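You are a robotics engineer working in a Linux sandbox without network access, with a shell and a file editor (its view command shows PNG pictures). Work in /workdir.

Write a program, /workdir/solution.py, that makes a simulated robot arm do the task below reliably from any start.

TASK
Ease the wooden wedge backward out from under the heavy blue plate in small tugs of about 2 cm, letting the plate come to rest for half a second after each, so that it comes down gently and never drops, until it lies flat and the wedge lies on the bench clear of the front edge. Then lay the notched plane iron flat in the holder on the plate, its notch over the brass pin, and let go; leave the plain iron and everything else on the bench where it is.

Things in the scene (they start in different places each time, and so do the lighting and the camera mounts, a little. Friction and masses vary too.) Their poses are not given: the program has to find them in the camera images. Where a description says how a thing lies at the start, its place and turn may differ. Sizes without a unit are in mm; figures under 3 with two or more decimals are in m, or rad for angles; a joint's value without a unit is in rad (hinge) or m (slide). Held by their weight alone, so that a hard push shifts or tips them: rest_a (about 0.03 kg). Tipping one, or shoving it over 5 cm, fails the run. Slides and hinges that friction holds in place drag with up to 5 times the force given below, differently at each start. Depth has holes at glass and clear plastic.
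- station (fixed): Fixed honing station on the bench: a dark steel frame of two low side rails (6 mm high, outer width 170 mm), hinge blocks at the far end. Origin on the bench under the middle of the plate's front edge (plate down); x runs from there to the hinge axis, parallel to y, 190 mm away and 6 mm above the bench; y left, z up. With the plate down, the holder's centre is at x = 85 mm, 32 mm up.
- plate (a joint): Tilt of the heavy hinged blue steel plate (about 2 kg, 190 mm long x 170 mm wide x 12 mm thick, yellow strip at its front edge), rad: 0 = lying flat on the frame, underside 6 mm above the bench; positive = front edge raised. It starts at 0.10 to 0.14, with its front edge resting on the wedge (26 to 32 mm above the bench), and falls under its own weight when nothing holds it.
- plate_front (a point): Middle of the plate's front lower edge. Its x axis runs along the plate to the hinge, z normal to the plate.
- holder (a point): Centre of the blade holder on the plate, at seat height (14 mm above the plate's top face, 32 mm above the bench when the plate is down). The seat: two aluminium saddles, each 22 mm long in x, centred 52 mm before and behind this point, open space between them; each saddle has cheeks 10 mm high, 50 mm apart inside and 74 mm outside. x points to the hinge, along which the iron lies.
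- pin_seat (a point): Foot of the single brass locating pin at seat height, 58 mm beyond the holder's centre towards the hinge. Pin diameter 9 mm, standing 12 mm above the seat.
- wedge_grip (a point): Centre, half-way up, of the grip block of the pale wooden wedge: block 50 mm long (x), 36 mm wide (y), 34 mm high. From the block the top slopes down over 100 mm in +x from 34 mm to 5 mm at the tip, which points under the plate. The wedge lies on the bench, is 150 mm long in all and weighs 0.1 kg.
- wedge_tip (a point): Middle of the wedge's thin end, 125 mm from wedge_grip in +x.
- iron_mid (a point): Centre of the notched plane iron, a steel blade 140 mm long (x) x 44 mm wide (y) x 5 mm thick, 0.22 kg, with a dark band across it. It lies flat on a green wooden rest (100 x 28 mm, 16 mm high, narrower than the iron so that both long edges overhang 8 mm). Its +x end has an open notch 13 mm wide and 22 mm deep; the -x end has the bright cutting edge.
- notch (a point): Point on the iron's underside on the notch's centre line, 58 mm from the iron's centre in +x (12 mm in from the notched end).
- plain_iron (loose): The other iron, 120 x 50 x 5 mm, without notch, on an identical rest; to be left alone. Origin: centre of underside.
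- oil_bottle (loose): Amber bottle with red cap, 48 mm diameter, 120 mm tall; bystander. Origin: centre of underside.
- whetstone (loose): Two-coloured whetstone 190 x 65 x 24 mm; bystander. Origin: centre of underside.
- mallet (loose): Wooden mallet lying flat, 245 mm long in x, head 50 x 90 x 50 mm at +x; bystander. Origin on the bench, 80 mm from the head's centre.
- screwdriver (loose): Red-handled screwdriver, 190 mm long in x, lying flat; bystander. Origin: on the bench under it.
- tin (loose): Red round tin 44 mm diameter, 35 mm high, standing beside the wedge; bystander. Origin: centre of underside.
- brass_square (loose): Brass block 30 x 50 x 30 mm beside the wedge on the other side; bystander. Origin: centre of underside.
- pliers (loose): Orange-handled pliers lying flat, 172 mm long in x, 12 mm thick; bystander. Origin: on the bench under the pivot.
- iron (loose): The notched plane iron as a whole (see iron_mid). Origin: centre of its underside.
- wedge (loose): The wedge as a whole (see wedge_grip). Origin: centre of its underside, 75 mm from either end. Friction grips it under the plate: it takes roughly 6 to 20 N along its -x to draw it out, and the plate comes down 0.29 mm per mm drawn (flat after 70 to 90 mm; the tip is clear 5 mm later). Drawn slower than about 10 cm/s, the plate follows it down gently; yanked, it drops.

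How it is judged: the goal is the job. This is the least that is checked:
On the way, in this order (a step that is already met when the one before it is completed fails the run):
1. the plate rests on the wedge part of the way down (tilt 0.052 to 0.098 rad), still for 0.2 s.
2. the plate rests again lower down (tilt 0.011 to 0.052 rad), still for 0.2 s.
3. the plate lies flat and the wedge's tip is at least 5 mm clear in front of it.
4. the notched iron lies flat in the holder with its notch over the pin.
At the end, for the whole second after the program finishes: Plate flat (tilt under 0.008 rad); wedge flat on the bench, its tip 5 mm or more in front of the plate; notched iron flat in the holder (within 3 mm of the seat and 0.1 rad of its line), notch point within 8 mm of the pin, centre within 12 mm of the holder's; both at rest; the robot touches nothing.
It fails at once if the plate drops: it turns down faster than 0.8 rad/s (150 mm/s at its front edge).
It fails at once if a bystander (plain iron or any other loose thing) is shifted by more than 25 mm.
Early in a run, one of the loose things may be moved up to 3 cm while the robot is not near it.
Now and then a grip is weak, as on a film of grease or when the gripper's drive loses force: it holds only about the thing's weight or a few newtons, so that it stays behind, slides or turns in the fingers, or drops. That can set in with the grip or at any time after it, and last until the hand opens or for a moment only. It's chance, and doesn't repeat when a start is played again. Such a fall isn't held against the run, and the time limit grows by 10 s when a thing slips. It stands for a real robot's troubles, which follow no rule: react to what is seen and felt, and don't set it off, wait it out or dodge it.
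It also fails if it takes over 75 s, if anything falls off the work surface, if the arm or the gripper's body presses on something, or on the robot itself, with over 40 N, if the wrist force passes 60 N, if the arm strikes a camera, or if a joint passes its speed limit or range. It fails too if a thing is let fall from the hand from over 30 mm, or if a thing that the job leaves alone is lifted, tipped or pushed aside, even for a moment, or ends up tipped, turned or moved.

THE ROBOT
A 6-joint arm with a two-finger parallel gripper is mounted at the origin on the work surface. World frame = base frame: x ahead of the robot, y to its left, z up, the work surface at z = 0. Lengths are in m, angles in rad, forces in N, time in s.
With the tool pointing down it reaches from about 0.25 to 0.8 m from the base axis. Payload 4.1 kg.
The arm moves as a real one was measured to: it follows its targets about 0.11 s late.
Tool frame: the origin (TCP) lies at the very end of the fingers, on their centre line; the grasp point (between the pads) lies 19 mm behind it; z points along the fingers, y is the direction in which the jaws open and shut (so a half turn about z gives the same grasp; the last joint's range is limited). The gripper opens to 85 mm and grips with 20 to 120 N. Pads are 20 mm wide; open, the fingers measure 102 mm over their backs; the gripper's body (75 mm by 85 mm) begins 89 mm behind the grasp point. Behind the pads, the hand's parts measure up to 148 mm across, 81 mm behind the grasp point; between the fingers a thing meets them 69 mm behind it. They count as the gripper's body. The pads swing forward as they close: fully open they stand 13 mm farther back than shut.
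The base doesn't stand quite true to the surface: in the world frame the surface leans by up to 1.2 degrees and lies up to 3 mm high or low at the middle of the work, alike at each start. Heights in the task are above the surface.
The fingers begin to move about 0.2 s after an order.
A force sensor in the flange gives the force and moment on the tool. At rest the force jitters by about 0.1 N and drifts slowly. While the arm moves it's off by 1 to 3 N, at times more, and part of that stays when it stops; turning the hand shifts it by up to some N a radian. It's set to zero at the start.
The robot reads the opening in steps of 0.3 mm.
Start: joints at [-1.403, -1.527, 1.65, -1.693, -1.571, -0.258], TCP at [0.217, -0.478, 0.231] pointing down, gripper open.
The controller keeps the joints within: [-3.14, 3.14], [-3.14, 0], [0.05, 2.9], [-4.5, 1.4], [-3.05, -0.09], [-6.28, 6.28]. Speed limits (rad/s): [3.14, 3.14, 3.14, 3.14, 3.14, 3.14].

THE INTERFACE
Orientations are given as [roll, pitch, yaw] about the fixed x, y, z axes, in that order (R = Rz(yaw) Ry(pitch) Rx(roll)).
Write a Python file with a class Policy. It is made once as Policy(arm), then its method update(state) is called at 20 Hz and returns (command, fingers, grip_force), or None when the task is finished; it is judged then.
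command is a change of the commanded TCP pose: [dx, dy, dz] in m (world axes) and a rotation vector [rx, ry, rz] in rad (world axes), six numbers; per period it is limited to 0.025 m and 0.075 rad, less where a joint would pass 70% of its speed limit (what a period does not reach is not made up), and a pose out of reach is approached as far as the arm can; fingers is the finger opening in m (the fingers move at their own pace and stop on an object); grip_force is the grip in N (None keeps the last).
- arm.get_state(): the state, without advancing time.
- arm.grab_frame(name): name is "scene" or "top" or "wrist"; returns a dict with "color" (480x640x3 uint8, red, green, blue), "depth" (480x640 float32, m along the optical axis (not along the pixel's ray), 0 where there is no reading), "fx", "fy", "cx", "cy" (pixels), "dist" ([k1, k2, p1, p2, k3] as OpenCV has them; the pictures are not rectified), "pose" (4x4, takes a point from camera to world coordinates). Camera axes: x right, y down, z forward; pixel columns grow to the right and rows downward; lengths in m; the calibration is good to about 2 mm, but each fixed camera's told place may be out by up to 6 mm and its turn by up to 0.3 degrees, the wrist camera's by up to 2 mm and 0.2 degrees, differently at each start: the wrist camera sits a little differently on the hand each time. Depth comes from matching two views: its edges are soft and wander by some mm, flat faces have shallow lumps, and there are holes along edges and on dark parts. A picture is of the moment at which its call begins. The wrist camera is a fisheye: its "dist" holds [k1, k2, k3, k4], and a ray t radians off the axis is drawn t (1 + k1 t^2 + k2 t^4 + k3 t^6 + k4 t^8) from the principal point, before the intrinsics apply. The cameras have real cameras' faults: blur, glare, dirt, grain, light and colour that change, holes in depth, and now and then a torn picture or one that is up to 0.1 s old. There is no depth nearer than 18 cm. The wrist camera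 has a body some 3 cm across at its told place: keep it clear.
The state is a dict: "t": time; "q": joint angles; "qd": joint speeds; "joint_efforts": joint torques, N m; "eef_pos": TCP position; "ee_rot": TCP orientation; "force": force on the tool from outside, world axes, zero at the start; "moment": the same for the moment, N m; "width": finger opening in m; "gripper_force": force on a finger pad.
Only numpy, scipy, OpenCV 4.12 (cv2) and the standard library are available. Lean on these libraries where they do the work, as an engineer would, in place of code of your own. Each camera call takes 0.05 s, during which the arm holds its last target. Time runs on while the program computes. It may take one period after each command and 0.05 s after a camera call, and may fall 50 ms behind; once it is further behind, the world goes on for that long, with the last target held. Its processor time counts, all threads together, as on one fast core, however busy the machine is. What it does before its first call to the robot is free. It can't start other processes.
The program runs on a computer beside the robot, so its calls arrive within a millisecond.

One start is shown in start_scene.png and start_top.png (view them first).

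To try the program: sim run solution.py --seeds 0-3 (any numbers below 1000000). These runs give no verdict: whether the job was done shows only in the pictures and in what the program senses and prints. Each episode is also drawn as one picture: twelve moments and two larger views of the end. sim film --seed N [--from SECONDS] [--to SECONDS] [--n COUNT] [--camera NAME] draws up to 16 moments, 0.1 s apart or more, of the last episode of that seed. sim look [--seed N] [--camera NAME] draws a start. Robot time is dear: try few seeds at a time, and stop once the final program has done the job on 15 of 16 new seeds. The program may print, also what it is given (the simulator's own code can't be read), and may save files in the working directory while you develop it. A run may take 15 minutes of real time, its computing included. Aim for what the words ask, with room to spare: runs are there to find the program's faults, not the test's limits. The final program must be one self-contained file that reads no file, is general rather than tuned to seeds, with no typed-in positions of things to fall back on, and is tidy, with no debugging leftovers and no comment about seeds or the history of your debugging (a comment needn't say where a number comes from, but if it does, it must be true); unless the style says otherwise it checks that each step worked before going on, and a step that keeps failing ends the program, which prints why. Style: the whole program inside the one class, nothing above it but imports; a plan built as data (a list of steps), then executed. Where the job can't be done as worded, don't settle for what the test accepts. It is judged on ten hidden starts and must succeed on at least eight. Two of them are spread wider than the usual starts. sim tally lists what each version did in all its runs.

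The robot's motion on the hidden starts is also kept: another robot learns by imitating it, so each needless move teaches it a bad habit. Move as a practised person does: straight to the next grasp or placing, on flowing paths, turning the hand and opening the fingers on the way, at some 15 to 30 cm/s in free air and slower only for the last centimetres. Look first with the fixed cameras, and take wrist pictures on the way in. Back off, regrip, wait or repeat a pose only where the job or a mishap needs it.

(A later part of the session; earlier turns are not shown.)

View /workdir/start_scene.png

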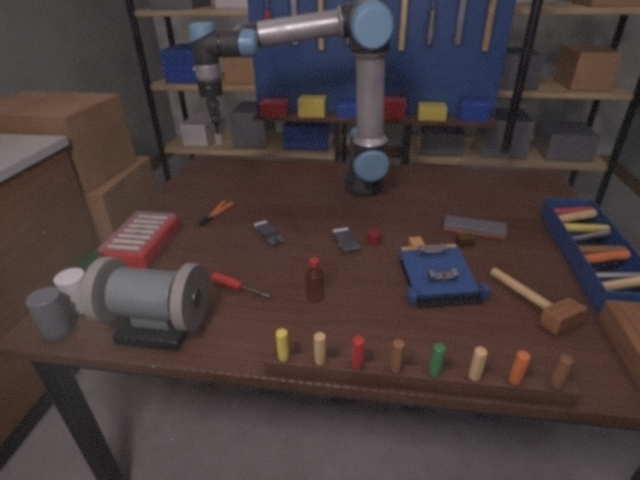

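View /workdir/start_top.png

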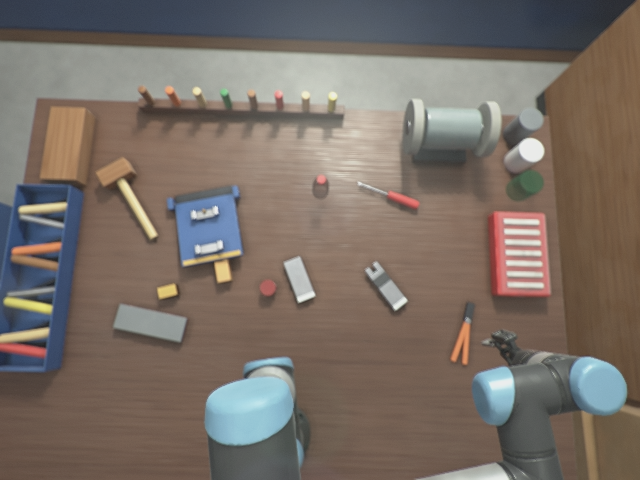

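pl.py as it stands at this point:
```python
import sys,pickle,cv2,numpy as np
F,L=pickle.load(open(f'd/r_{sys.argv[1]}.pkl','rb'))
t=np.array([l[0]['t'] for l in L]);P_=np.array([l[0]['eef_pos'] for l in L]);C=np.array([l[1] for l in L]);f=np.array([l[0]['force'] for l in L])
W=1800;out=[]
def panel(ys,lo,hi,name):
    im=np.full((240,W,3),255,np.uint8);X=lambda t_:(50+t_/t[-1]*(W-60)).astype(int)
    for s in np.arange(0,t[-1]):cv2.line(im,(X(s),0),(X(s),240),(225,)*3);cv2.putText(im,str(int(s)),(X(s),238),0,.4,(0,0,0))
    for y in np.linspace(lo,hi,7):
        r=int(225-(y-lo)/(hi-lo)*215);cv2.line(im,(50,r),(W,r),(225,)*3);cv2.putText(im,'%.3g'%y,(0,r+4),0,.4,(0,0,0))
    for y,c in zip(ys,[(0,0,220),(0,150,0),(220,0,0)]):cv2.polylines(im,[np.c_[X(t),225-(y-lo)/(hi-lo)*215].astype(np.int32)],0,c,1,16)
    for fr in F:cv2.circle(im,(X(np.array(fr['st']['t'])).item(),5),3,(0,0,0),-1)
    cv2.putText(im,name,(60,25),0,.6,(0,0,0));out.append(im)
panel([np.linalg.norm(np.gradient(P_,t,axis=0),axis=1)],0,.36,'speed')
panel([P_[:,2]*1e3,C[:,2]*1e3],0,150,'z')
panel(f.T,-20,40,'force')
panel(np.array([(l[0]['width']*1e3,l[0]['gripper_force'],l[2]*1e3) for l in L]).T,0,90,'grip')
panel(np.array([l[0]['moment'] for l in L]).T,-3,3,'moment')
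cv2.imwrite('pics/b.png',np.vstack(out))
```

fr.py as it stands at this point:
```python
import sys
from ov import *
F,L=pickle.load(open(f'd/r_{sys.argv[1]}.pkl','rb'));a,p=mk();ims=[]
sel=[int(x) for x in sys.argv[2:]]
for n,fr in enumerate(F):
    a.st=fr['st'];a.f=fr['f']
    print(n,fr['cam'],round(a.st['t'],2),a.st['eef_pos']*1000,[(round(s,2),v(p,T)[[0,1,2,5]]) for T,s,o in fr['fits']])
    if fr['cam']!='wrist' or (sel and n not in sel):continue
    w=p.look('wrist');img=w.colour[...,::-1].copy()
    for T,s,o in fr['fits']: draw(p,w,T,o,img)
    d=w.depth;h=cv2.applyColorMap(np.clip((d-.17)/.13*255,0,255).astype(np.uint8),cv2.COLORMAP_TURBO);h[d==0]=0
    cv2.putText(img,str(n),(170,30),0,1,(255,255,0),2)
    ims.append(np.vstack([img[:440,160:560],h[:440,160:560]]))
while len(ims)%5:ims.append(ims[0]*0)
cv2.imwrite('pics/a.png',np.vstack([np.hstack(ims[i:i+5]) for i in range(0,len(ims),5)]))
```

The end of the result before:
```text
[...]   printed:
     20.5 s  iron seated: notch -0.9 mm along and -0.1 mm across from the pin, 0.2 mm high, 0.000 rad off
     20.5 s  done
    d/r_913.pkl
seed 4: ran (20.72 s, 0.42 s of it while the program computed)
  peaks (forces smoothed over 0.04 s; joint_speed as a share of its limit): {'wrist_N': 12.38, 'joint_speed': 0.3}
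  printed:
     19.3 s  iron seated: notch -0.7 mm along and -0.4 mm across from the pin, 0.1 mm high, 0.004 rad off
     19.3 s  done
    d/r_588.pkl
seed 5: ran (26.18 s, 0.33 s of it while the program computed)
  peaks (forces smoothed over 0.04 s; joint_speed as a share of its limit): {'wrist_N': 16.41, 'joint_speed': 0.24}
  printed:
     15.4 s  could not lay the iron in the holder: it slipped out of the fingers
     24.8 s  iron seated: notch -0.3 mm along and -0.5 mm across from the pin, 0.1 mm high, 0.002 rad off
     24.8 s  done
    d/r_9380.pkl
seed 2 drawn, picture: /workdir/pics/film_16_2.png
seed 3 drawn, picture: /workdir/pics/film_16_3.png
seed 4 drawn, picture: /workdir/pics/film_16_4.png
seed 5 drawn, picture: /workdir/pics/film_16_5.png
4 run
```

View /workdir/pics/film_16_2.png

```bash
cd /workdir; ls -la d; wc -l solution.py; python3 pl.py 9380; cat > part.py <<'E'
import pickle,io
class U(pickle._Unpickler): pass
u=U(open('d/r_809.pkl','rb'))
try:u.load()
except Exception as e: print(repr(e))
F=[x for m in u.metastack+[u.stack] for x in m if isinstance(x,dict) and 'fits' in x]
print(len(F));pickle.dump((F,[]),open('d/r_809b.pkl','wb'))
E
python3 part.py; python3 fr.py 809b 12 13 14 15 16 17 18 19 20 21
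```

View /workdir/pics/a.png

View /workdir/pics/b.png

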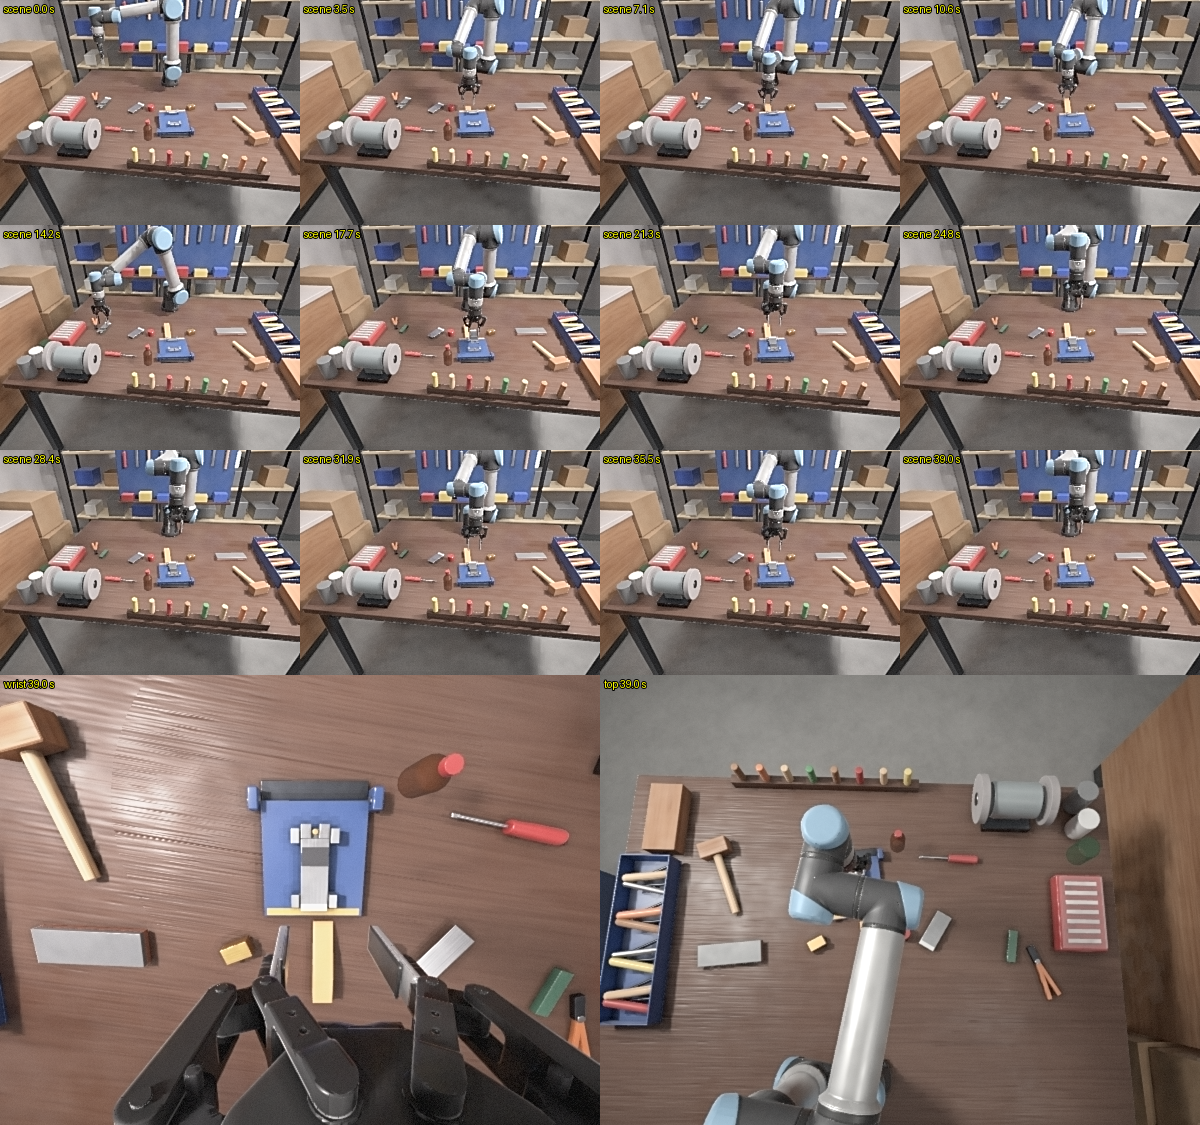

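```text
total 573576
drwxr-xr-x 2 agent agent     4096 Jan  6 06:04 .
drwxr-xr-x 4 agent agent     4096 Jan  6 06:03 ..
-rw-r--r-- 1 agent agent 19357828 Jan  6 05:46 cap0.pkl
-rw-r--r-- 1 agent agent 19357828 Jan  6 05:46 cap1.pkl
-rw-r--r-- 1 agent agent 19357828 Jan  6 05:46 cap2.pkl
-rw-r--r-- 1 agent agent 19357828 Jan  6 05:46 cap3.pkl
-rw-r--r-- 1 agent agent 19357828 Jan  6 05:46 cap4.pkl
-rw-r--r-- 1 agent agent 19357828 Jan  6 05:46 cap5.pkl
-rw-r--r-- 1 agent agent 53890019 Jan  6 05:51 h_118170.pkl
-rw-r--r-- 1 agent agent 53890019 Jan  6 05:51 h_120253.pkl
-rw-r--r-- 1 agent agent 53890019 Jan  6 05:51 h_120809.pkl
-rw-r--r-- 1 agent agent 53890019 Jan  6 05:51 h_120913.pkl
-rw-r--r-- 1 agent agent 32501434 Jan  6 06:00 r_253.pkl
-rw-r--r-- 1 agent agent 32493174 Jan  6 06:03 r_588.pkl
-rw-r--r-- 1 agent agent 67108864 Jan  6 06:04 r_809.pkl
-rw-r--r-- 1 agent agent 51969668 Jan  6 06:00 r_8170.pkl
-rw-r--r-- 1 agent agent 32507924 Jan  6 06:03 r_913.pkl
-rw-r--r-- 1 agent agent 39012541 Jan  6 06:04 r_9380.pkl
803 solution.py
EOFError()
31
0 top 0.05 [ 216.8 -478.1  231.2] []
1 wrist 2.87 [451.5  11.9 130.7] [(0.6, array([441.9,  10.3,  -2.2, 161.8])), (0.74, array([475.9,  36.5,  22.5, 155.6]))]
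2 wrist 3.07 [452.4  13.9 114. ] [(0.6, array([441.7,  10.8,  -2.2, 147.7])), (0.78, array([476.1,  36.4,  22.5, 153.8]))]
3 wrist 5.32 [421.9   7.8   7. ] [(0.57, array([422.6,   7.8,  -2.4, 147.4]))]
4 wrist 6.62 [401.3   4.7   6.7] [(0.61, array([402.2,   4.8,  -2.7, 147.4]))]
5 wrist 7.92 [380.7   1.6   6.4] [(0.68, array([381.8,   1.7,  -3. , 147.4]))]
6 wrist 9.22 [359.9  -1.5   6.1] [(0.6, array([360.8,  -1.4,  -3.3, 147.3]))]
7 wrist 10.52 [339.1  -4.6   5.8] [(0.65, array([339.8,  -4.6,  -3.6, 147.3]))]
8 scene 11.02 [339.1  -4.6   5.8] []
9 top 11.12 [339.1  -4.6   5.8] []
10 wrist 13.57 [ 399.3 -442.8  103.3] [(0.72, array([ 389.1, -447.7,   11.3, -146.3])), (0.6, array([ 388.8, -447.7,   11.3, 2995.2]))]
11 wrist 13.77 [ 399.1 -445.2   86.2] [(0.81, array([ 388.5, -447.3,   11.3, -152.3])), (0.71, array([ 388.5, -447.2,   11.3, 2989.3]))]
12 wrist 17.57 [556.3  45.5  80.8] [(0.38, array([559.2,  46.3,  90.5, 152.5])), (0.53, array([474.8,  36.3,  -0.9, 156. ]))]
13 wrist 17.77 [557.4  49.   71.7] [(0.38, array([560.1,  49.8,  81.4, 154.6])), (0.55, array([474.8,  36.3,  -0.9, 156. ]))]
14 wrist 20.12 [555.9  48.8 100.4] [(0.64, array([474.7,  36.4,  -1. , 152.6])), (0.61, array([570.7,  51.1,  32.2, 156. ])), (0.57, array([  568.3,    50.7,    32.2, -2985.6]))]
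15 wrist 20.22 [555.8  48.8 102.3] [(0.65, array([474.6,  36.4,  -0.9, 152.6])), (0.59, array([570.6,  50.9,  32.2, 156. ])), (0.55, array([  572.7,    51.2,    32.2, -2987.6]))]
16 wrist 20.32 [555.7  48.8 102.5] [(0.66, array([474.7,  36.4,  -1. , 152.6])), (0.56, array([570.5,  51.2,  32.2, 154. ])), (0.54, array([  572.7,    51.5,    32.2, -2989.7]))]
17 wrist 21.92 [539.1  46.8 139.6] [(0.17, array([500.6, 109.9,  12. , -62. ])), (0.16, array([ 500.5,  109.9,   12. , 3081.4]))]
18 wrist 22.16 [539.1  46.8 139.6] [(0.16, array([500.6, 109.8,  11.9, -66.1])), (0.15, array([ 500.6,  109.9,   11.9, 3081.4]))]
19 wrist 24.11 [537.7  47.  259.6] []
20 wrist 24.32 [537.7  47.  259.6] [(0.15, array([428.7, 169.5,  -7.4, -70.2])), (0.15, array([ 432.2,  169. ,   -7.4, 3141.6]))]
21 wrist 26.57 [539.1  46.8 139.6] [(0.16, array([500.6, 109.7,  11.8, -66.1])), (0.15, array([  499.5,   110.2,    11.8, -3105.7]))]
22 wrist 26.77 [539.1  46.8 139.6] [(0.18, array([500.6, 109.9,  11.9, -64.1])), (0.17, array([ 500.8,  109.8,   11.9, 3079.5]))]
23 wrist 28.7 [537.7  47.  259.6] [(0.11, array([414.7, 195.3,  -7.7,  -8. ])), (0.13, array([ 414.6,  195.2,   -7.7, 3139.5]))]
24 wrist 28.97 [537.7  47.  259.6] [(0.12, array([415.6, 197. ,  -7.6,  64.1])), (0.13, array([  415.7,   197. ,    -7.6, -3079.5]))]
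25 wrist 31.22 [539.1  46.8 139.6] [(0.17, array([500.6, 109.7,  11.9, -66.1])), (0.16, array([ 500.5,  109.9,   11.9, 3081.4]))]
26 wrist 31.42 [539.1  46.8 139.6] [(0.16, array([500.8, 109.9,  11.9, -62. ])), (0.15, array([ 500.9,  109.9,   11.9, 3081.4]))]
27 wrist 33.36 [537.7  47.  259.6] []
28 wrist 33.75 [537.7  47.  259.6] []
29 wrist 36.13 [539.1  46.8 139.6] [(0.16, array([500.9, 110.6,  11.8, -52. ])), (0.16, array([ 500.9,  110.5,   11.8, 3091.6]))]
30 wrist 36.34 [539.1  46.8 139.6] [(0.16, array([500.8, 109.8,  12. , -66.1])), (0.16, array([ 500.8,  109.7,   12. , 3075.5]))]
```

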